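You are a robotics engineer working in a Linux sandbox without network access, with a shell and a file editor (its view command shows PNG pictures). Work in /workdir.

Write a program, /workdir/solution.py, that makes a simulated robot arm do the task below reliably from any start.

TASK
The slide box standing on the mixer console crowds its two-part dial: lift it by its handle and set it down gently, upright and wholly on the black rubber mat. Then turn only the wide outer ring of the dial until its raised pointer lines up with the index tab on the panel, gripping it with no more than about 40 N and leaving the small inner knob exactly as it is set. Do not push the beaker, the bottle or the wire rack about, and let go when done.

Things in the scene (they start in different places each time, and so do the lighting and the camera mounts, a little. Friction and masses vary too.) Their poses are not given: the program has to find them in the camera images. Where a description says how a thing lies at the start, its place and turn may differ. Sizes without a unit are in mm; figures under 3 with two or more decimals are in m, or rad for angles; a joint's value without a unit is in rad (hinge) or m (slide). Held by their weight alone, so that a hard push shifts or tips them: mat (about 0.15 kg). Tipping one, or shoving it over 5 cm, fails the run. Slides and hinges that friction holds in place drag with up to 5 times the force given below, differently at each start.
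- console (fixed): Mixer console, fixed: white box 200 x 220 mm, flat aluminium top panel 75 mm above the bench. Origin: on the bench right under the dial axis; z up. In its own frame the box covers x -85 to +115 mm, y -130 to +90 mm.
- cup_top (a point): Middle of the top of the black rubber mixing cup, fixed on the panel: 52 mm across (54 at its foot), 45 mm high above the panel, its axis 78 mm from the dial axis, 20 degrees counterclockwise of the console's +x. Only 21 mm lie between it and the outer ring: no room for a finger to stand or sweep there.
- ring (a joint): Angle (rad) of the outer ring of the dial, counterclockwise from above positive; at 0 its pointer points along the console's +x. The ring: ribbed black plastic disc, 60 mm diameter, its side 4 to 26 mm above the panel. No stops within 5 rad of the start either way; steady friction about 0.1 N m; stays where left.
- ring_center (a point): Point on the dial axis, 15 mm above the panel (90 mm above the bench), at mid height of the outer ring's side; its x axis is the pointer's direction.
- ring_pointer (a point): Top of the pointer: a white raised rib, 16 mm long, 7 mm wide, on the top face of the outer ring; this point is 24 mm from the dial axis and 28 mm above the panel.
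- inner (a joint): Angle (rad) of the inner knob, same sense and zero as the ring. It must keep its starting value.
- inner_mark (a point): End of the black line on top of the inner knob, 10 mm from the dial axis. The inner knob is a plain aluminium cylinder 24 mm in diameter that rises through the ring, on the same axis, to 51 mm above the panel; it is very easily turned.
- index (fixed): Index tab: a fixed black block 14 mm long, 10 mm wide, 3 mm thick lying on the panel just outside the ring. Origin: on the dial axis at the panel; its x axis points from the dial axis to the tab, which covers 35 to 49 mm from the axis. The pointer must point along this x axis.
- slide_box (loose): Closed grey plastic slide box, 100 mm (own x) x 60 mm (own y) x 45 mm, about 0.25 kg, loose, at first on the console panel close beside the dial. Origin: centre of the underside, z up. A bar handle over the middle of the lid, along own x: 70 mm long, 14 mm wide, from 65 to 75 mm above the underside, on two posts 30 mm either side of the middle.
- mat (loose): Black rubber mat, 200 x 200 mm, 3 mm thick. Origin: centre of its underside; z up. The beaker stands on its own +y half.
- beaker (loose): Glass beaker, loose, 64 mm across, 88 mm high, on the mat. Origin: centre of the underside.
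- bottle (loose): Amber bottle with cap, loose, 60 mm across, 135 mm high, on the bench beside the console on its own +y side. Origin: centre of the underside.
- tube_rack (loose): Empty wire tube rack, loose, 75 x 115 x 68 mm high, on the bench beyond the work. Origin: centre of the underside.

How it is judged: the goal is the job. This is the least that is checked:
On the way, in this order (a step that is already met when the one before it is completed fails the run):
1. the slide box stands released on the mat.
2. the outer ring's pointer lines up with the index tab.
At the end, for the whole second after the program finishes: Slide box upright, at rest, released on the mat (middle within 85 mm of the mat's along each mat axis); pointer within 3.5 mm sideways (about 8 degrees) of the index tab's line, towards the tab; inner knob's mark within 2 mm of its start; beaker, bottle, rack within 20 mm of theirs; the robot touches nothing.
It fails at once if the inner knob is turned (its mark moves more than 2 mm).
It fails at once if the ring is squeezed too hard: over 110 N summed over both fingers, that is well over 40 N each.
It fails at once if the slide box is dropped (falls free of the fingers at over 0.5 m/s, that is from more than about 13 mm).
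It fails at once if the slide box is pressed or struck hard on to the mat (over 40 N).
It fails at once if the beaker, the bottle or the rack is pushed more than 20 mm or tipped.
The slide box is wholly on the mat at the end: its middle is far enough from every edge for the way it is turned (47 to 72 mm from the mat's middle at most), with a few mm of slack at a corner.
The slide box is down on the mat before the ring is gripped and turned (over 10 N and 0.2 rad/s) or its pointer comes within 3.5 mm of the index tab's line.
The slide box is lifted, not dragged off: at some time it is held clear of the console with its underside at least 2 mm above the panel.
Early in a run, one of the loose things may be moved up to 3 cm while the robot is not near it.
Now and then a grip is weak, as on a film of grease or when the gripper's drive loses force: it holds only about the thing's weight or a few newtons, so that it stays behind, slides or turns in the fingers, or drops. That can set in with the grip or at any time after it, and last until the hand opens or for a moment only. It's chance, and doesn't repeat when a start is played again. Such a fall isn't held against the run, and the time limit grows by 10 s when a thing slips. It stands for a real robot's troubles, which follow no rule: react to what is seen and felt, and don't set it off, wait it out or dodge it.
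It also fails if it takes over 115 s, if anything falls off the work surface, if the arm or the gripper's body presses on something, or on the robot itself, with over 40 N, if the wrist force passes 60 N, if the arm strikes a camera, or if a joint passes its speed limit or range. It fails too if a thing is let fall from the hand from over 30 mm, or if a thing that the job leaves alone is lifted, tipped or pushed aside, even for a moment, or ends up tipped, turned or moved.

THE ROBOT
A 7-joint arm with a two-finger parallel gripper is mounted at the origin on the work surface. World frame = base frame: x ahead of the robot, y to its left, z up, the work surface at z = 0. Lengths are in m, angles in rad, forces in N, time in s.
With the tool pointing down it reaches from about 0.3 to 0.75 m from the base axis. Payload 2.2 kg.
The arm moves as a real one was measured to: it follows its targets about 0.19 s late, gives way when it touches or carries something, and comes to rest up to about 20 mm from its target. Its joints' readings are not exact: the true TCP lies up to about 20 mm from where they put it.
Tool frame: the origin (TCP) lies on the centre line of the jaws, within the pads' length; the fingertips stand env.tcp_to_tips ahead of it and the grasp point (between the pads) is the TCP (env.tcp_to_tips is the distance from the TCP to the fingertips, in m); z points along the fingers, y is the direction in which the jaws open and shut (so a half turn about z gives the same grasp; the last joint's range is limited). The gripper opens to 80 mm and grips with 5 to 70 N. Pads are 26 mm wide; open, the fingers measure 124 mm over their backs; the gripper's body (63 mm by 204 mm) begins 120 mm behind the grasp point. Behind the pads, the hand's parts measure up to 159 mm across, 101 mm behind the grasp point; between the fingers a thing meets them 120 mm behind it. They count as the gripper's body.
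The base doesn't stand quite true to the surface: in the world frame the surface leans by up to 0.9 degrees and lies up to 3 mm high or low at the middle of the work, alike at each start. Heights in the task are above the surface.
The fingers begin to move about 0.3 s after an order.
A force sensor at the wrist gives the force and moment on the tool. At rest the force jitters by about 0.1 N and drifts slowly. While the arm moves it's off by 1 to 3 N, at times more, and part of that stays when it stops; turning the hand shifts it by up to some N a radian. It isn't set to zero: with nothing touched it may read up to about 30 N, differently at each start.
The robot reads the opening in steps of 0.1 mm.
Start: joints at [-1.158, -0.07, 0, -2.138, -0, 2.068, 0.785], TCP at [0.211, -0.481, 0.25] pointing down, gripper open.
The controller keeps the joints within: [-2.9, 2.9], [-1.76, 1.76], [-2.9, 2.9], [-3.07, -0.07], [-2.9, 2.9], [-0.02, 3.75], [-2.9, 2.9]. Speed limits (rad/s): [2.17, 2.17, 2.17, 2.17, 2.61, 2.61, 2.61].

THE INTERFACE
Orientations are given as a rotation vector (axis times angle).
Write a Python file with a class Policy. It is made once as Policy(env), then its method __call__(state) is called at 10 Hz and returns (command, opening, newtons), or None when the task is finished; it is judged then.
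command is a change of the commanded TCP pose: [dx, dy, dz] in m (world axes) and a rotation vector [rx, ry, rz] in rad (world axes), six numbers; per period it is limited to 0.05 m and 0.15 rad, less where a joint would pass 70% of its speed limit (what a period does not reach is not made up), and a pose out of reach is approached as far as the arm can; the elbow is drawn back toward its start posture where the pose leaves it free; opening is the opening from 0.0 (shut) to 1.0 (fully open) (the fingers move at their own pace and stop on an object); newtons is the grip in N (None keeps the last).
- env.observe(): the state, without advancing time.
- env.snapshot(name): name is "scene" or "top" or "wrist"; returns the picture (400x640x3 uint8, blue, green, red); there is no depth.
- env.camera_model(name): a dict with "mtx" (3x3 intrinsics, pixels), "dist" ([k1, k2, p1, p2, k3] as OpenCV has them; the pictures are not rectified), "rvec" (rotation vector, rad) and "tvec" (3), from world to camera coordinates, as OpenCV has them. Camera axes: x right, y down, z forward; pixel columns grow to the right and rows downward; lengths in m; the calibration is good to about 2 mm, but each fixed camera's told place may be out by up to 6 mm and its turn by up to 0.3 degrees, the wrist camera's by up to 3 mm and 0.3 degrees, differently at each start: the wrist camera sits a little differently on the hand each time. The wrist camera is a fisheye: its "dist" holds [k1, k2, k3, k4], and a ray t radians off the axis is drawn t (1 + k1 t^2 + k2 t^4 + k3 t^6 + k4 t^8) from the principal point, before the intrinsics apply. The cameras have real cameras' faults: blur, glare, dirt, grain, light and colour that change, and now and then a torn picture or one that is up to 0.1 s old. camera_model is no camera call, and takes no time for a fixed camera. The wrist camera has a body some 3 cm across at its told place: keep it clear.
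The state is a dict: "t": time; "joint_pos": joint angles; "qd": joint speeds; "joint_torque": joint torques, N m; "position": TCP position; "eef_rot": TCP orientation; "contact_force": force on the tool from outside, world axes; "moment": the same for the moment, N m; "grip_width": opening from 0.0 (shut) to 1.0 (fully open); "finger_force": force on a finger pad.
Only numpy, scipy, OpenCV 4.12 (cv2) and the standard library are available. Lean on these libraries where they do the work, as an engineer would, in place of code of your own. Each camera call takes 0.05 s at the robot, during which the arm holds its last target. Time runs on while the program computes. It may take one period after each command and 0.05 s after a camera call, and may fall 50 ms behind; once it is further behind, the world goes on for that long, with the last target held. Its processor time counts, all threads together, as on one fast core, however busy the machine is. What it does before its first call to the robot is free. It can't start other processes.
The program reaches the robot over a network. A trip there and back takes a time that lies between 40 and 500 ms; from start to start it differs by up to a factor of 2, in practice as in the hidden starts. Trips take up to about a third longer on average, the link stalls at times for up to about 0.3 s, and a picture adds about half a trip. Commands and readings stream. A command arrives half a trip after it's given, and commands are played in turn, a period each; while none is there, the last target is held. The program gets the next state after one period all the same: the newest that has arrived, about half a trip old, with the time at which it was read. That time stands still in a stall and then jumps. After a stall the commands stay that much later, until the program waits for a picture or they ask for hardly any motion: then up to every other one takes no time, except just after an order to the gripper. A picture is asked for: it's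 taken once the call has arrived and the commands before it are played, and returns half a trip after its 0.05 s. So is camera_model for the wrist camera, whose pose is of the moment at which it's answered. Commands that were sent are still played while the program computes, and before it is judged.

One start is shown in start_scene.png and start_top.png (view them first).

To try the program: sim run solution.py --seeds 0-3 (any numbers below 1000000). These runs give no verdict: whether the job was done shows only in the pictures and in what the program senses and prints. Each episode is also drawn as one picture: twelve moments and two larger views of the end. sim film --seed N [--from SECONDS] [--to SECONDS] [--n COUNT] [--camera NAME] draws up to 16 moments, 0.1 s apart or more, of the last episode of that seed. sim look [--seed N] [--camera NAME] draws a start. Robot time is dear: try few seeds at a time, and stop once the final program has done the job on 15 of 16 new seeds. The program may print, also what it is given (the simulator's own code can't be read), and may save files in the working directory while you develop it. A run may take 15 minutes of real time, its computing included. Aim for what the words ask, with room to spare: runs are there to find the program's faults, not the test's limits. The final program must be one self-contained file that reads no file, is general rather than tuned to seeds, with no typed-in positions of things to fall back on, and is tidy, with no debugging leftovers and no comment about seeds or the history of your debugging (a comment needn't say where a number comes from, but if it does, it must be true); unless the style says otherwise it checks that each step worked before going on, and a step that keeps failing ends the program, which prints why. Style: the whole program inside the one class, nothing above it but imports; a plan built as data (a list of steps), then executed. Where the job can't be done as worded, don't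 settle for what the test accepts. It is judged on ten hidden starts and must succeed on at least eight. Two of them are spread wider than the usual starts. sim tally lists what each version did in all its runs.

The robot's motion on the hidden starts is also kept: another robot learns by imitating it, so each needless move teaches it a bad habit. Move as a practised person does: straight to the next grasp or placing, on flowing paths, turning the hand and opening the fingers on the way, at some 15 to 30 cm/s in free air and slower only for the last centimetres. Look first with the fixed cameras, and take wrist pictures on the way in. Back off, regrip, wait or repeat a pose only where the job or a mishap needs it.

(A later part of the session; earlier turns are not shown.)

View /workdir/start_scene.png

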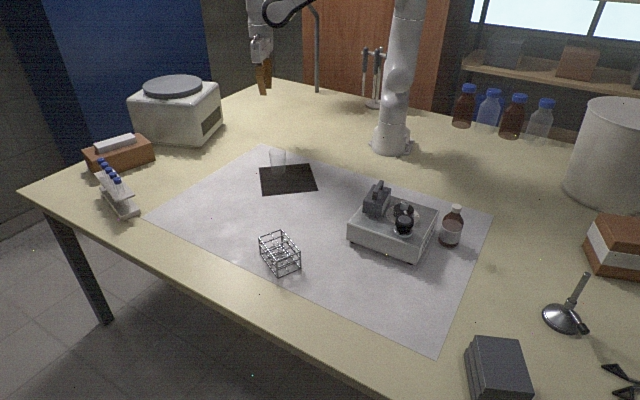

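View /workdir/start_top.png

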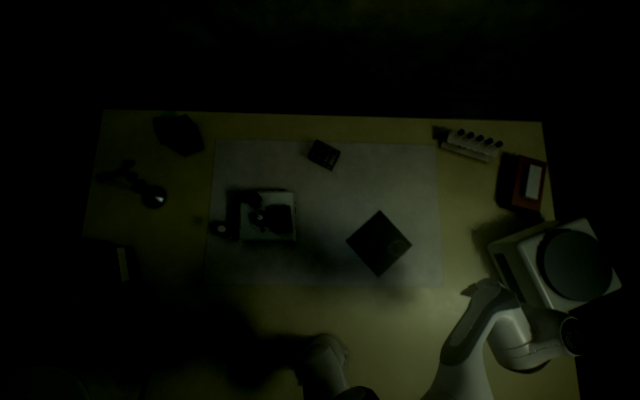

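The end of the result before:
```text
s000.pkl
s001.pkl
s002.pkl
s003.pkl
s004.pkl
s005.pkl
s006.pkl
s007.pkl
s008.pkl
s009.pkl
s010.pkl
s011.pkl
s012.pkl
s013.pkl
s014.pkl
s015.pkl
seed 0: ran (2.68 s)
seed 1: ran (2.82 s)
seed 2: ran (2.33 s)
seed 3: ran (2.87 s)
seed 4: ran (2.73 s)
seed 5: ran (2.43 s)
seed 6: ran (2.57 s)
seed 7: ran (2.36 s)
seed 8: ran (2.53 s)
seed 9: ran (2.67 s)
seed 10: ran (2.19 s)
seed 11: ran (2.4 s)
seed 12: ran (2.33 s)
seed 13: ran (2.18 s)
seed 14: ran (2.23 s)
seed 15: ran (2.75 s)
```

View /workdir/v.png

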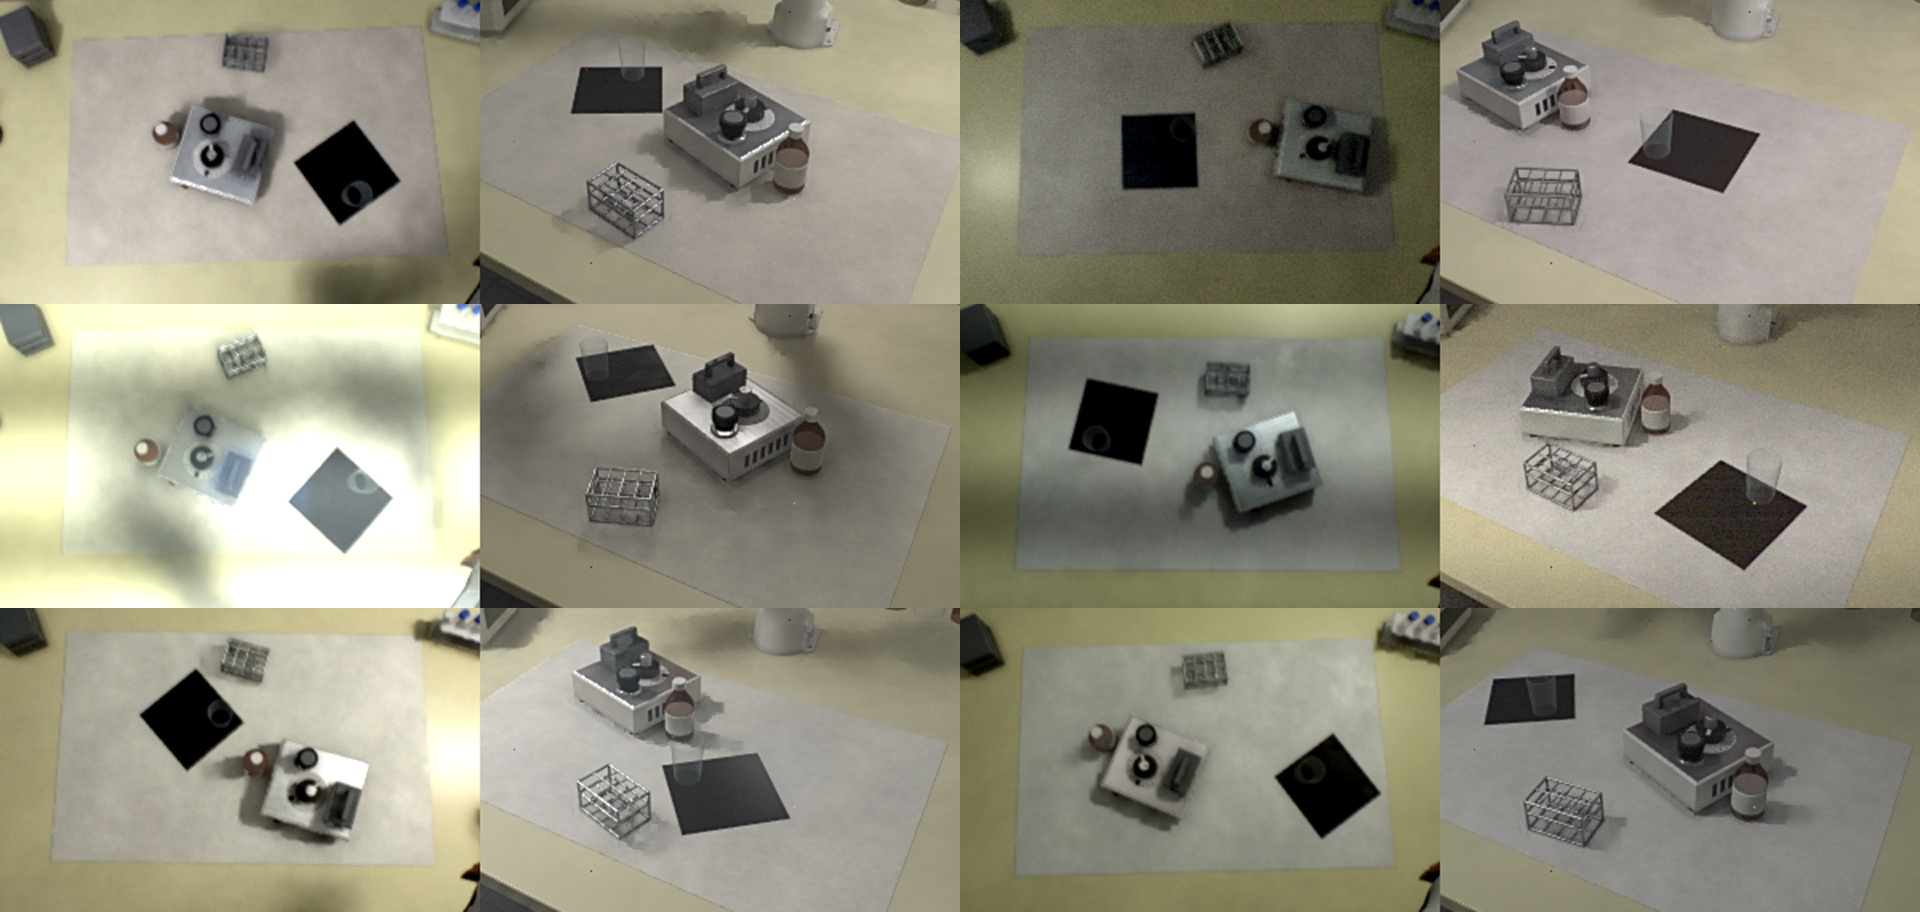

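```bash
cd /workdir; cat > per.py <<'E'
import numpy as np, cv2
from scipy.spatial.transform import Rotation as Rot
class View:
    def __init__(s, img, model, fisheye=False):
        s.img=img; s.K=model['mtx']; s.dist=model['dist']; s.fisheye=fisheye
        s.R=Rot.from_rotvec(model['rvec']).as_matrix(); s.eye=-s.R.T@model['tvec']
        s.grey=cv2.cvtColor(img,cv2.COLOR_BGR2GRAY).astype(np.float32)
    def project(s,P):
        c=(P-s.eye)@s.R.T
        if s.fisheye:
            px=cv2.fisheye.projectPoints(c.reshape(-1,1,3),np.zeros(3),np.zeros(3),s.K,s.dist)[0]
            return px.reshape(P.shape[:-1]+(2,))
        x,y=c[...,0]/c[...,2],c[...,1]/c[...,2]; r=x*x+y*y; k1,k2,p1,p2,k3=s.dist
        f=1+r*(k1+r*(k2+r*k3))
        return np.stack([(x*f+2*p1*x*y+p2*(r+2*x*x))*s.K[0,0]+s.K[0,2],(y*f+p1*(r+2*y*y)+2*p2*x*y)*s.K[1,1]+s.K[1,2]],-1)
RES=.004; X0,Y0,NX,NY=.1,-.64,200,320
def feats(v,z):
    g=np.stack(np.meshgrid(X0+RES*np.arange(NX),Y0+RES*np.arange(NY),[z],indexing='ij'),-1)[:,:,0]
    o=cv2.remap(cv2.GaussianBlur(v.grey,(0,0),.7),v.project(g).astype(np.float32),None,cv2.INTER_LINEAR,borderMode=cv2.BORDER_REPLICATE)
    d=cv2.Sobel(o,-1,0,1)+1j*cv2.Sobel(o,-1,1,0)
    m=abs(d); u=d/np.hypot(m,2*np.median(m)+.15*cv2.blur(o,(9,9)))
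    return u
def rect(x0,x1,y0,y1):
    c=np.array([x0+1j*y0,x1+1j*y0,x1+1j*y1,x0+1j*y1]);P=[];N=[]
    for a,b in zip(c,np.roll(c,-1)):
        n=int(abs(b-a)/.005); P+=list(a+(b-a)*(np.arange(n)+.5)/n); N+=[-1j*(b-a)/abs(b-a)]*n
    return np.array(P),np.array(N)
def circ(c,r):
    n=np.exp(2j*np.pi*np.arange(32)/32); return c+r*n,n
def coarse(views,layers,yaws):
    F=[]
    for z,(P,N),order,w in layers:
        F.append(np.fft.fft2(sum(feats(v,z)**order for v in views).astype(np.complex64)))
    out=[]
    for a in yaws:
        e=np.exp(1j*a); S=0
        for f,(z,(P,N),order,w) in zip(F,layers):
            k=np.zeros((NX,NY),np.complex64); q=P*e/RES
            np.add.at(k,(np.rint(q.real).astype(int),np.rint(q.imag).astype(int)),w*(N*e)**order/len(P))
            S=S+f*np.conj(np.fft.fft2(k))
        out.append(cv2.GaussianBlur(np.fft.ifft2(S).real,(0,0),.7))
    out=np.array(out); res=[]
    for _ in range(3):
        a,i,j=np.unravel_index(out.argmax(),out.shape); res.append((X0+i*RES,Y0+j*RES,yaws[a],out[a,i,j]))
        out[:,max(i-5,0):i+6,max(j-5,0):j+6]=0
    return np.array(res)
CUP=.078*np.exp(1j*np.radians(20))
def console(views): return coarse(views,[(.075,rect(-.085,.115,-.13,.09),2,1),(.095,circ(0,.03),1,.5),(.115,circ(CUP,.026),1,.5)],np.radians(np.arange(-180,180,4)))
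def mat(views): return coarse(views,[(.003,rect(-.1,.1,-.1,.1),1,1)],np.radians(np.arange(-45,45,3)))
if __name__=='__main__':
    import pickle,time
    np.set_printoptions(precision=3,suppress=True,linewidth=200)
    for i in range(16):
        d=pickle.load(open(f'data/s{i:03d}.pkl','rb')); vs=[View(d[n],d[n+'_m']) for n in('scene','top')]
        t=time.time();c=console(vs);m=mat(vs)
        print(i,c[0],c[1,3].round(2),m[0],m[1,3].round(2),round(time.time()-t,2), console(vs[:1])[0],console(vs[1:])[0])
E
python3 per.py
```

```text
0 [ 0.552  0.136 -0.419  1.967] 1.42 [ 0.572 -0.22  -0.105  1.921] 0.92 1.16 [ 0.548  0.136 -0.419  0.9  ] [ 0.552  0.136 -0.419  1.137]
1 [ 0.544 -0.104  0.419  1.652] 1.38 [ 0.544  0.22  -0.576  1.851] 1.09 0.98 [ 0.556 -0.1    0.419  0.821] [ 0.54  -0.1    0.419  1.248]
2 [ 0.556  0.168 -0.419  2.028] 1.5 [ 0.632 -0.156  0.367  1.85 ] 0.88 1.07 [ 0.556  0.172 -0.419  0.9  ] [ 0.556  0.168 -0.419  1.253]
3 [ 0.428 -0.176  0.07   2.108] 1.28 [ 0.564  0.236 -0.576  1.944] 1.03 1.01 [ 0.428 -0.18   0.14   0.777] [ 0.428 -0.176  0.07   1.388]
4 [ 0.508  0.308 -0.419  1.786] 1.27 [ 0.576 -0.212 -0.471  1.912] 0.91 0.72 [ 0.496  0.304 -0.419  0.783] [ 0.508  0.304 -0.419  1.266]
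5 [ 0.428 -0.248 -0.209  1.786] 1.52 [0.512 0.128 0.314 1.89 ] 0.97 1.02 [ 0.432 -0.248 -0.209  0.783] [ 0.424 -0.248 -0.209  1.309]
6 [ 0.528  0.196 -0.07   2.06 ] 1.46 [ 0.516 -0.1    0.471  1.818] 0.98 0.61 [ 0.524  0.192 -0.07   0.968] [ 0.528  0.2   -0.14   1.189]
7 [ 0.556 -0.252 -0.279  2.038] 1.51 [0.416 0.304 0.471 1.879] 1.08 0.77 [ 0.56  -0.292  1.396  0.827] [ 0.556 -0.248 -0.279  1.395]
8 [0.428 0.196 0.209 1.32 ] 1.27 [ 0.612 -0.12  -0.785  1.712] 0.99 0.66 [ 0.416  0.188 -1.606  0.865] [ 0.608 -0.08  -0.768  0.745]
9 [ 0.48  -0.28   0.279  1.842] 1.3 [ 0.672  0.1   -0.524  1.889] 0.89 0.64 [ 0.572 -0.328  2.025  0.793] [ 0.48  -0.28   0.279  1.254]
10 [ 0.508  0.1   -0.279  2.064] 1.46 [ 0.472 -0.244  0.576  1.863] 0.92 0.6 [ 0.512  0.104 -0.279  0.875] [ 0.508  0.1   -0.349  1.347]
11 [ 0.488  0.116 -0.419  1.708] 1.21 [ 0.388 -0.248 -0.733  1.725] 0.79 0.6 [0.488 0.024 2.793 0.816] [ 0.488  0.116 -0.419  1.144]
12 [ 0.428 -0.144 -0.279  1.794] 1.55 [0.628 0.144 0.733 1.913] 0.93 0.6 [ 0.452 -0.136 -0.349  0.848] [ 0.428 -0.148 -0.279  1.487]
13 [ 0.512 -0.276 -0.209  2.11 ] 1.46 [0.516 0.12  0.    1.843] 0.91 0.58 [ 0.516 -0.268 -0.279  0.821] [ 0.512 -0.276 -0.209  1.405]
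14 [ 0.504 -0.132  0.349  2.005] 1.38 [ 0.636  0.252 -0.209  1.928] 0.88 0.63 [ 0.568 -0.056  2.862  0.735] [ 0.504 -0.132  0.349  1.444]
15 [ 0.516  0.144 -0.419  2.078] 1.45 [ 0.468 -0.32   0.628  1.8  ] 0.92 0.63 [ 0.496  0.092 -0.349  0.875] [ 0.516  0.14  -0.419  1.438]
```

```bash
cd /workdir; (sed '/^if __name__/,$d' per.py; cat <<'E'
import pickle,time
class Policy:
    def __init__(s,env):
        s.env=env; s.g=None; s.log=[]; s.pics=[]
    def __call__(s,st):
        s.st=st
        if s.g is None: s.g=s.run()
        c=next(s.g,None)
        s.log.append((st,s.p.copy(),s.yaw))
        if c is None:
            k=int(time.time()*1000); pickle.dump((s.log,s.pics,s.c,s.m),open(f'data/p_{k}.pkl','wb')); print('KEY',k)
        return c
    def move(s,p,yaw,T,op=1.):
        p0,y0=s.p.copy(),s.yaw; n=int(T*10)
        for i in range(1,n+1):
            u=i/n; u=u**3*(10-15*u+6*u*u)
            q=p0+(np.array(p)-p0)*u; y=y0+(yaw-y0)*u
            Rn=Rot.from_euler('z',y)*Rot.from_euler('x',np.pi)
            c=np.r_[q-s.p,(Rn*s.R.inv()).as_rotvec()]; s.p,s.yaw,s.R=q,y,Rn
            yield c,op,20
    def pic(s,tag,wait=8,op=1.):
        for i in range(wait): yield np.zeros(6),op,20
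        a=s.env.observe(); im=s.env.snapshot('wrist'); b=s.env.observe(); m=s.env.camera_model('wrist')
        s.pics.append((tag,im,m,a,b,s.env.observe()))
    def run(s):
        e=s.env; s.p=s.st['position'].copy(); s.R=Rot.from_rotvec(s.st['eef_rot']); x=s.R.as_matrix()[:,0]; s.yaw=np.arctan2(x[1],x[0])
        vs=[View(e.snapshot(n),e.camera_model(n)) for n in('scene','top')]
        s.c=c=console(vs)[0]; s.m=m=mat(vs)[0]
        b=c[0]+1j*c[1]+np.exp(1j*c[2])*(-.08j)
        yield from s.move([b.real,b.imag,.24],c[2],3.2)
        yield from s.pic('box')
        yield from s.move([b.real,b.imag,.205],c[2],.8,.6)
        yield from s.pic('box2',op=.6)
        yield from s.move([c[0],c[1],.205],c[2]-.5,1.2)
        yield from s.pic('dial')
        yield from s.move([c[0],c[1],.205],c[2]+1.2,2.4)
        yield from s.pic('dial2')
        yield from s.move([m[0],m[1],.22],c[2],2.4,0.)
        yield from s.pic('mat',op=0.)
E
) > probe1.py
cat > ren.py <<'E'
import re,os,sys
t=open(sys.argv[1]).read()
for blk in re.split(r'(?m)^(?=seed \d+:)',t):
    m=re.match(r'seed (\d+):.*?KEY (\d+)',blk,re.S)
    if m: os.rename(f'data/p_{m[2]}.pkl',f'data/{sys.argv[2]}{int(m[1]):03d}.pkl')
E
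sim run probe1.py --seeds 0-3 | tee log1.txt; python3 ren.py log1.txt w
cat > v2.py <<'E'
import pickle,numpy as np,cv2
from scipy.spatial.transform import Rotation as R
np.set_printoptions(precision=1,suppress=True,linewidth=200)
rows=[]
for i in range(4):
    log,pics,c,m=pickle.load(open(f'data/w{i:03d}.pkl','rb'))
    rows.append(np.hstack([pics[k][1] for k in (0,2,4)]))
    for p in pics: print(p[0],[x['t'] for x in p[3:]])
    if i==0:
        for st,p,y in log:
            Rn=R.from_euler('z',y)*R.from_euler('x',np.pi)
            print(round(st['t'],2),p*1000,(st['position']-p)*1000,np.degrees((R.from_rotvec(st['eef_rot'])*Rn.inv()).as_rotvec()),st['contact_force'],round(st['grip_width']*80,1))
cv2.imwrite('v.png',np.vstack(rows))
E
python3 v2.py
```

View /workdir/v.png

```text
seed 0: ran (19.48 s, 0.28 s of it while the program computed)
  peaks (forces smoothed over 0.04 s; joint_speed as a share of its limit): {'wrist_N': 0.75, 'joint_speed': 0.5}
  printed:
    KEY 1799216940167
seed 1: ran (20.18 s, 0.48 s of it while the program computed)
  peaks (forces smoothed over 0.04 s; joint_speed as a share of its limit): {'wrist_N': 0.73, 'joint_speed': 0.53}
  printed:
    KEY 1799216947983
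seed 2: ran (18.56 s, 0.24 s of it while the program computed)
  peaks (forces smoothed over 0.04 s; joint_speed as a share of its limit): {'wrist_N': 0.82, 'joint_speed': 0.5}
  printed:
    KEY 1799216938303
seed 3: ran (20.16 s, 0.37 s of it while the program computed)
  peaks (forces smoothed over 0.04 s; joint_speed as a share of its limit): {'wrist_N': 0.95, 'joint_speed': 0.61}
  printed:
    KEY 1799216948225
seed 0 drawn, picture: /workdir/pics/film_22_0.png
seed 1 drawn, picture: /workdir/pics/film_22_1.png
seed 2 drawn, picture: /workdir/pics/film_22_2.png
seed 3 drawn, picture: /workdir/pics/film_22_3.png
4 run
box [4.9333, 5.35, 5.575]
box2 [7.1667, 7.5667, 7.8]
dial [9.7833, 10.1833, 10.4417]
dial2 [13.6333, 14.025, 14.2417]
mat [17.45, 17.85, 18.075]
0.0 [ 210.5 -480.3  247.9] [-0.1 -0.2  0. ] [ 0.2  0.1 -0. ] [  5.    9.7 -16.3] 80.0
1.03 [ 211.1 -479.2  247.9] [-0.7 -1.2  0. ] [ 0.2  0.1 -0.1] [  5.    9.7 -16.2] 80.0
1.14 [ 212.6 -476.6  247.8] [-2.2 -3.9  0.1] [ 0.2  0.1 -0.3] [  5.    9.7 -16.3] 80.0
1.23 [ 215.4 -471.7  247.8] [-5.  -8.7  0.1] [ 0.2  0.1 -0.7] [  5.    9.6 -16.4] 80.0
1.34 [ 219.6 -464.3  247.7] [ -9.2 -16.2   0.2] [ 0.2  0.1 -1.3] [  5.1   9.7 -16.4] 80.0
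1.44 [ 225.5 -453.9  247.5] [-15.1 -26.5   0.4] [ 0.2  0.1 -2.1] [  5.    9.6 -16.3] 80.0
1.54 [ 233.1 -440.6  247.3] [-22.6 -39.6   0.3] [ 0.2  0.1 -3.1] [  4.8   9.8 -16.2] 80.0
1.64 [ 242.4 -424.2  247.1] [-31.1 -54.9  -0.2] [ 0.3  0.2 -4.2] [  5.    9.6 -15.3] 80.0
1.73 [ 253.4 -404.8  246.8] [-40.1 -72.   -1.3] [ 0.5  0.2 -5.4] [  5.1   9.9 -16.2] 80.0
1.84 [ 266.  -382.6  246.5] [-48.4 -89.1  -2.9] [ 0.7  0.4 -6.5] [  4.9   9.1 -16.6] 80.0
1.94 [ 280.1 -357.9  246.1] [ -56.6 -105.7   -3.7] [ 0.9  0.5 -7.5] [  5.9   8.9 -16.8] 80.0
2.03 [ 295.5 -330.9  245.7] [ -65.  -122.2   -3.7] [ 0.9  0.7 -8.3] [  5.8   9.6 -16.2] 80.0
2.14 [ 311.9 -302.1  245.3] [ -71.3 -135.    -3. ] [ 0.9  0.9 -8.9] [  3.2  10.2 -15.9] 80.0
2.23 [ 329.1 -271.8  244.9] [ -77.9 -148.4   -2.2] [ 1.   0.9 -9.8] [  4.4   9.7 -15.6] 80.0
2.35 [ 346.9 -240.5  244.4] [ -79.9 -154.2   -1.4] [  1.    0.9 -10.2] [  4.6   9.6 -16.9] 80.0
2.44 [ 364.9 -208.8  244. ] [ -84.2 -163.    -0.8] [  1.    0.9 -10.9] [  4.5  10.7 -17.8] 80.0
2.54 [ 383.  -177.   243.5] [ -86.2 -167.3   -0.3] [  1.1   0.9 -11.3] [  1.8   8.7 -15.7] 80.0
2.64 [ 400.8 -145.7  243. ] [ -87.1 -169.1    0.1] [  1.    0.9 -11.5] [  4.4   9.1 -16.6] 80.0
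2.74 [ 418.  -115.5  242.6] [ -87.  -168.3    0.4] [  0.9   0.9 -11.6] [  5.5  11.6 -18.9] 80.0
2.84 [434.4 -86.6 242.2] [ -86.  -164.9    0.6] [  0.8   0.9 -11.4] [  4.2   9.1 -15.7] 80.0
2.93 [449.8 -59.6 241.8] [ -85.7 -161.9    0.8] [  0.7   0.9 -11.3] [  4.6  10.5 -15.9] 80.0
3.04 [463.8 -34.9 241.4] [ -81.6 -151.5    1. ] [  0.4   0.9 -10.5] [  4.1   9.2 -14.3] 80.0
3.15 [476.4 -12.7 241.1] [ -77.5 -139.3    0.3] [ 0.1  0.8 -9.7] [  5.4   9.9 -16.4] 80.0
3.24 [487.5   6.7 240.8] [ -76.6 -130.7   -0.2] [-0.3  0.6 -9. ] [  5.5   8.8 -15.8] 80.0
3.35 [496.8  23.1 240.6] [ -72.8 -116.     0.1] [-0.8  0.4 -7.9] [  3.5   7.6 -16.2] 80.0
3.44 [504.4  36.4 240.4] [ -68.6 -104.2    0.9] [-0.9  0.1 -7. ] [  4.    9.6 -14.9] 80.0
3.52 [510.3  46.7 240.2] [-63.5 -92.8   1.5] [-0.8 -0.1 -6.3] [  5.3   9.8 -17.5] 80.0
3.64 [514.5  54.2 240.1] [-53.2 -72.2   1.6] [-0.3 -0.3 -4.9] [  2.9   9.8 -18.5] 80.0
3.74 [517.3  59.  240.1] [-44.8 -57.1   1.2] [-0.  -0.3 -3.8] [  4.2   9.1 -16.6] 80.0
3.84 [518.8  61.7 240. ] [-36.5 -43.2   0.6] [ 0.1 -0.2 -2.7] [  5.5  10.3 -15.7] 80.0
3.94 [519.4  62.8 240. ] [-28.6 -30.7  -0.1] [ 0.2 -0.1 -1.7] [  3.8  10.6 -17.6] 80.0
4.05 [519.5  62.9 240. ] [-21.  -18.9  -0.9] [ 0.3 -0.1 -0.7] [  4.6   9.6 -15.9] 80.0
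4.14 [519.5  62.9 240. ] [-15.9 -10.8  -1.6] [ 0.3 -0.  -0.1] [  4.5   8.3 -16.9] 80.0
4.24 [519.5  62.9 240. ] [-11.9  -4.4  -2.2] [ 0.4 -0.   0.4] [  4.6   9.4 -15.8] 80.0
4.33 [519.5  62.9 240. ] [-9.4 -1.  -2.5] [ 0.4 -0.   0.7] [  3.9   9.9 -16.4] 80.0
4.43 [519.5  62.9 240. ] [-7.7  0.4 -2.7] [ 0.5 -0.   0.8] [  3.9   9.8 -16.4] 80.0
4.54 [519.5  62.9 240. ] [-6.8  0.5 -2.7] [ 0.6 -0.   0.9] [  4.3   9.7 -16.4] 80.0
4.64 [519.5  62.9 240. ] [-6.5  0.2 -2.7] [ 0.6 -0.   0.9] [  4.3   9.5 -16.3] 80.0
4.74 [519.5  62.9 240. ] [-6.4  0.1 -2.6] [ 0.6 -0.   0.9] [  4.    9.4 -16.2] 80.0
4.84 [519.5  62.9 240. ] [-6.4  0.1 -2.5] [ 0.6 -0.   0.9] [  4.    9.5 -16.2] 80.0
4.93 [519.5  62.9 239.4] [-6.4  0.2 -1.9] [ 0.6 -0.   0.9] [  4.1   9.7 -16.3] 80.0
5.67 [519.5  62.9 236.4] [-6.5  0.6  1. ] [ 0.7 -0.   0.9] [  4.1   9.5 -16.2] 80.0
5.78 [519.5  62.9 230.4] [-6.5  0.5  7. ] [ 0.7 -0.   0.9] [  4.1   9.4 -16.2] 80.0
5.87 [519.5  62.9 222.5] [-6.5  0.5 14.9] [ 0.7 -0.   0.9] [  4.    9.5 -16.2] 80.0
5.98 [519.5  62.9 214.6] [-6.5  0.5 22.7] [ 0.7 -0.   0.9] [  4.1   9.5 -16.2] 80.0
6.07 [519.5  62.9 208.6] [-6.6  0.4 28.3] [0.7 0.  0.9] [  4.    9.8 -16. ] 80.0
6.17 [519.5  62.9 205.6] [-6.8  0.4 29.6] [0.6 0.2 0.9] [  3.6   9.4 -15.3] 75.3
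6.28 [519.5  62.9 205. ] [-5.6  0.7 26.4] [0.7 0.3 0.9] [  3.1   9.4 -15.6] 65.1
6.38 [519.5  62.9 205. ] [-4.   0.9 21. ] [0.7 0.3 0.9] [  4.5   9.4 -16.1] 56.1
6.47 [519.5  62.9 205. ] [-3.1  1.  14.1] [0.8 0.4 0.9] [  3.4   9.  -16.3] 49.4
6.58 [519.5  62.9 205. ] [-2.8  1.1  6.4] [0.8 0.6 0.9] [  3.3   9.1 -16.6] 48.1
6.67 [519.5  62.9 205. ] [-2.8  1.1  1.5] [0.8 0.7 0.9] [  4.3   9.4 -16.4] 48.0
6.78 [519.5  62.9 205. ] [-2.7  1.2 -0.4] [0.8 0.7 0.9] [  4.    9.5 -16.6] 48.0
6.88 [519.5  62.9 205. ] [-2.5  1.3 -0.4] [0.8 0.7 0.9] [  4.2   9.6 -16.2] 48.0
6.98 [519.5  62.9 205. ] [-2.4  1.4 -0.4] [0.8 0.7 0.9] [  4.    9.7 -16.1] 48.0
7.08 [519.5  62.9 205. ] [-2.4  1.5 -0.3] [0.8 0.7 0.9] [  4.1   9.7 -16.2] 48.0
7.17 [519.6  63.3 205. ] [-2.6  1.1 -0.3] [0.8 0.7 1. ] [  4.    9.7 -16.2] 48.0
7.89 [520.6  65.5 205. ] [-3.5 -1.  -0.2] [0.8 0.7 1.9] [  4.2   9.7 -16.2] 48.0
7.99 [522.8  70.5 205. ] [-5.8 -6.  -0.2] [0.8 0.6 3.8] [  4.    9.6 -16.3] 48.0
8.09 [526.3  78.3 205. ] [ -9.2 -13.8  -0.2] [0.9 0.6 6.9] [  4.1   9.7 -16.2] 48.0
8.2 [530.7  88.2 205. ] [-13.7 -23.8  -0.2] [ 0.9  0.6 10.7] [  4.    9.7 -16.2] 48.0
8.28 [535.7  99.5 205. ] [-18.7 -34.7  -0.2] [ 0.9  0.6 14.9] [  4.3   9.4 -16.4] 48.0
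8.39 [540.7 110.7 205. ] [-23.6 -44.1  -0.1] [ 0.9  0.5 18.2] [  4.2   8.9 -15.5] 52.0
8.5 [545.2 120.7 205. ] [-28.1 -49.7  -0.4] [ 0.8  0.4 20.2] [  4.    9.2 -16.2] 62.0
8.59 [548.6 128.4 205. ] [-31.  -51.6  -0.8] [ 0.8  0.4 20.8] [  4.    8.9 -17.2] 71.0
8.69 [550.8 133.4 205. ] [-30.8 -47.7  -0.7] [ 0.7  0.3 19.2] [  3.8   8.7 -16.6] 78.6
8.8 [551.8 135.6 205. ] [-26.9 -38.4  -0.5] [ 0.6  0.1 15.7] [  5.    9.9 -16.9] 79.8
8.9 [552. 136. 205.] [-21.7 -27.6  -0.6] [ 0.6 -0.1 11.7] [  4.6   8.6 -16.5] 80.0
8.98 [552. 136. 205.] [-17.3 -18.9  -1.1] [ 0.6 -0.2  8.6] [  4.2   9.3 -15. ] 80.0
9.1 [552. 136. 205.] [-12.   -8.6  -2. ] [ 0.6 -0.3  5. ] [  3.8   9.5 -16.2] 80.0
9.19 [552. 136. 205.] [-8.8 -2.8 -2.8] [ 0.7 -0.3  3.1] [  5.1   9.2 -16.5] 80.0
9.28 [552. 136. 205.] [-6.7  0.6 -3.4] [ 0.7 -0.3  2. ] [  4.9   9.9 -16.4] 80.0
9.39 [552. 136. 205.] [-5.2  1.6 -3.8] [ 0.8 -0.3  1.3] [  4.4   9.8 -16.1] 80.0
9.45 [552. 136. 205.] [-4.7  1.4 -3.8] [ 0.8 -0.3  1.2] [  4.7   9.8 -16.1] 80.0
9.58 [552. 136. 205.] [-4.1  0.4 -3.6] [ 0.7 -0.4  1. ] [  4.8   9.6 -16.3] 80.0
9.69 [552. 136. 205.] [-3.9  0.  -3.6] [ 0.7 -0.4  1. ] [  4.7   9.6 -16.3] 80.0
9.78 [552. 136. 205.] [-3.8 -0.  -3.5] [ 0.7 -0.4  0.9] [  4.6   9.6 -16.4] 80.0
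10.53 [552. 136. 205.] [-3.8 -0.1 -3.6] [ 0.6 -0.4  0.5] [  4.7   9.6 -16.2] 80.0
10.62 [552. 136. 205.] [-3.8 -0.1 -3.6] [ 0.6 -0.4 -0.6] [  4.6   9.6 -16.2] 80.0
10.73 [552. 136. 205.] [-3.8 -0.1 -3.6] [ 0.6 -0.4 -2.5] [  4.6   9.6 -16.4] 80.0
10.83 [552. 136. 205.] [-3.8 -0.2 -3.6] [ 0.6 -0.4 -5.3] [  4.6   9.6 -16.2] 80.0
10.93 [552. 136. 205.] [-3.8 -0.2 -3.6] [ 0.6 -0.4 -9.1] [  4.7   9.5 -16.3] 80.0
11.03 [552. 136. 205.] [-3.8  0.1 -3.6] [  0.6  -0.4 -13.8] [  4.7   9.3 -16.2] 80.0
11.13 [552. 136. 205.] [-4.   0.9 -3.6] [  0.6  -0.3 -19.2] [  4.4   9.3 -16.2] 80.0
11.23 [552. 136. 205.] [-4.2  1.8 -3.6] [  0.6  -0.3 -24.3] [  4.3  10.4 -16.1] 80.0
11.33 [552. 136. 205.] [-4.3  2.1 -3.6] [  0.6  -0.3 -28.7] [  3.8   9.5 -16.5] 80.0
11.44 [552. 136. 205.] [-4.3  2.  -3.6] [  0.6  -0.3 -32.4] [  4.5   8.8 -17.7] 80.0
11.53 [552. 136. 205.] [-4.2  1.7 -3.6] [  0.6  -0.3 -36. ] [  4.2   9.  -17. ] 80.0
11.62 [552. 136. 205.] [-4.2  1.5 -3.6] [  0.6  -0.3 -38.7] [  3.9   8.8 -15.5] 80.0
11.73 [552. 136. 205.] [-4.2  1.4 -3.7] [  0.6  -0.3 -39.5] [  5.4   8.4 -15.8] 80.0
11.83 [552. 136. 205.] [-4.1  1.4 -3.6] [  0.6  -0.3 -39.8] [  3.3   8.8 -16.3] 80.0
11.92 [552. 136. 205.] [-4.1  1.4 -3.6] [  0.6  -0.3 -40.2] [  5.2   9.  -15.4] 80.0
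12.04 [552. 136. 205.] [-4.1  1.4 -3.6] [  0.6  -0.3 -36.6] [  3.6   8.9 -16.9] 80.0
12.14 [552. 136. 205.] [-4.   1.4 -3.5] [  0.6  -0.3 -33.9] [  4.5   8.9 -16.9] 80.0
12.22 [552. 136. 205.] [-4.   1.4 -3.5] [  0.6  -0.3 -31.6] [  3.8   8.6 -15.4] 80.0
12.33 [552. 136. 205.] [-4.   1.5 -3.4] [  0.6  -0.3 -26.8] [  3.8   9.5 -15.6] 80.0
12.42 [552. 136. 205.] [-3.9  1.4 -3.4] [  0.6  -0.4 -23.3] [  2.5  10.3 -16.2] 80.0
12.53 [552. 136. 205.] [-3.9  1.5 -3.4] [  0.6  -0.4 -17.6] [  3.3  10.5 -15.6] 80.0
12.63 [552. 136. 205.] [-3.9  1.5 -3.4] [  0.6  -0.4 -13.1] [  3.    9.1 -15.8] 80.0
12.73 [552. 136. 205.] [-3.9  1.5 -3.4] [ 0.5 -0.4 -9.1] [  3.3   8.  -15.9] 80.0
12.83 [552. 136. 205.] [-3.9  1.5 -3.3] [ 0.5 -0.4 -6. ] [  2.9   8.6 -15.8] 80.0
12.93 [552. 136. 205.] [-3.8  1.4 -3.3] [ 0.5 -0.5 -3.8] [  3.7   8.2 -16.4] 80.0
13.03 [552. 136. 205.] [-3.8  1.2 -3.3] [ 0.5 -0.5 -2.6] [  3.9   7.8 -16.4] 80.0
13.14 [552. 136. 205.] [-3.6  0.7 -3.3] [ 0.5 -0.5 -1.7] [  3.7   8.1 -16.1] 80.0
13.23 [552. 136. 205.] [-3.6  0.3 -3.4] [ 0.5 -0.5 -1.5] [  3.6   8.4 -16.4] 80.0
13.32 [552. 136. 205.] [-3.6  0.3 -3.4] [ 0.5 -0.5 -1.3] [  3.6   8.2 -16.4] 80.0
13.43 [552. 136. 205.] [-3.6  0.3 -3.4] [ 0.5 -0.5 -1.3] [  3.4   8.5 -16.2] 80.0
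13.53 [552. 136. 205.] [-3.6  0.4 -3.4] [ 0.4 -0.5 -1.2] [  3.5   8.4 -16.3] 80.0
13.63 [552.  135.8 205. ] [-3.6  0.6 -3.4] [ 0.4 -0.5 -1.2] [  3.4   8.4 -16.3] 80.0
14.35 [552.1 134.2 205.1] [-3.6  2.  -3.5] [ 0.4 -0.5 -0.9] [  3.5   8.4 -16.2] 80.0
14.45 [552.3 130.3 205.2] [-3.8  5.9 -3.6] [ 0.4 -0.5 -0.1] [  3.4   8.4 -16.3] 80.0
14.55 [552.7 123.4 205.5] [-4.2 12.8 -3.9] [ 0.4 -0.5  1.2] [  3.4   8.4 -16.2] 80.0
14.64 [553.3 113.  206. ] [-4.8 23.1 -4.4] [ 0.3 -0.5  3.2] [  3.5   8.3 -16.4] 80.0
14.74 [554.1  99.1 206.6] [-5.4 36.6 -5. ] [ 0.3 -0.5  5.9] [  3.4   8.4 -16.4] 80.0
14.85 [555.   81.8 207.3] [-6.  52.3 -5.7] [ 0.3 -0.5  9.1] [  3.1   8.8 -16.6] 76.0
14.95 [556.2  61.3 208.1] [-6.3 69.  -6.6] [ 0.2 -0.6 12.6] [  3.1   8.5 -16.5] 66.8
15.04 [557.5  38.  209.1] [-6.2 86.3 -7.6] [ 0.2 -0.6 16.5] [  2.6   8.8 -16.4] 57.7
15.16 [558.9  12.6 210.2] [ -5.2 100.3  -8.7] [ 0.  -0.6 20. ] [  2.3  10.  -16.5] 46.2
15.24 [560.4 -14.3 211.3] [ -4.6 116.3  -9.9] [-0.1 -0.6 23.4] [  4.3  10.2 -17.1] 38.0
15.34 [562.  -42.  212.5] [ -3.4 127.6 -11. ] [-0.2 -0.6 25.8] [  2.5   8.9 -17.5] 28.0
15.44 [563.6 -69.7 213.7] [ -2.3 135.4 -12.2] [-0.3 -0.5 27.6] [  4.8   9.1 -15.3] 18.1
15.55 [565.1 -96.6 214.8] [ -1.4 137.4 -13.3] [-0.5 -0.5 28.3] [  3.3   7.8 -17. ] 7.3
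15.65 [ 566.5 -122.   215.9] [ -1.5 136.9 -14. ] [-0.6 -0.5 28.5] [  5.5   6.9 -16.9] 1.0
15.75 [ 567.8 -145.3  216.9] [ -2.5 132.3 -14.5] [-0.8 -0.5 28. ] [  6.2   8.6 -16.4] 0.4
15.85 [ 569.  -165.8  217.7] [ -3.7 124.3 -13.9] [-0.9 -0.6 26.7] [  4.9   9.5 -17.2] 0.4
15.95 [ 569.9 -183.1  218.4] [ -5.3 113.7 -11.8] [-1.  -0.8 24.8] [  4.2  10.  -17.1] 0.4
16.04 [ 570.7 -197.   219. ] [ -7.1 103.   -9. ] [-1.  -1.  22.7] [  5.1   8.  -15.5] 0.4
16.16 [ 571.3 -207.4  219.5] [-8.2 84.  -5.7] [-1.  -1.1 18.9] [  3.7   8.7 -15.7] 0.4
16.24 [ 571.7 -214.3  219.8] [-8.5 71.7 -4.5] [-1.  -1.2 16.5] [  5.1   8.1 -17.1] 0.4
16.35 [ 571.9 -218.2  219.9] [-8.  53.3 -3.8] [-1.1 -1.2 12.8] [  4.5   7.9 -16.4] 0.4
16.4 [ 572.  -219.8  220. ] [-7.6 45.8 -3.8] [-1.1 -1.1 11.3] [  2.1   7.8 -15.2] 0.4
16.55 [ 572. -220.  220.] [-6.  23.5 -3.8] [-1.1 -1.1  6.9] [  3.3   9.1 -16.7] 0.4
16.64 [ 572. -220.  220.] [-5.  13.5 -3.9] [-1.1 -1.   4.9] [  4.3   9.3 -16. ] 0.4
16.75 [ 572. -220.  220.] [-3.9  5.4 -3.9] [-1.1 -1.   3.2] [  3.9   9.3 -16. ] 0.4
16.86 [ 572. -220.  220.] [-3.2  0.4 -3.8] [-1.2 -0.9  2.2] [  4.6   8.9 -16. ] 0.4
16.96 [ 572. -220.  220.] [-2.8 -2.  -3.8] [-1.2 -0.9  1.7] [  4.    9.  -16.4] 0.4
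17.05 [ 572. -220.  220.] [-2.5 -2.8 -3.7] [-1.2 -0.9  1.5] [  4.3   9.2 -16.1] 0.4
17.16 [ 572. -220.  220.] [-2.1 -2.4 -3.6] [-1.1 -0.9  1.4] [  4.    9.9 -15.9] 0.4
17.25 [ 572. -220.  220.] [-1.8 -1.9 -3.6] [-1.1 -0.9  1.3] [  4.    9.5 -16.1] 0.4
17.34 [ 572. -220.  220.] [-1.6 -1.5 -3.6] [-1.  -0.9  1.3] [  4.1   9.5 -16.5] 0.4
17.45 [ 572. -220.  220.] [-1.5 -1.2 -3.7] [-0.9 -1.   1.3] [  4.    9.5 -16.4] 0.4
box [5.2167, 5.6833, 5.9333]
box2 [7.55, 8.0, 8.25]
dial [10.2417, 10.7, 10.9667]
dial2 [14.1667, 14.6083, 14.8583]
mat [18.0583, 18.5083, 18.7583]
box [4.7333, 5.05, 5.2167]
box2 [6.8167, 7.125, 7.2833]
dial [9.2833, 9.6, 9.775]
dial2 [12.9833, 13.2833, 13.4417]
mat [16.65, 17.0167, 17.1833]
box [5.1, 5.575, 5.825]
box2 [7.425, 7.925, 8.175]
dial [10.1667, 10.625, 10.8917]
dial2 [14.0833, 14.5583, 14.8167]
mat [18.0, 18.475, 18.7333]
```

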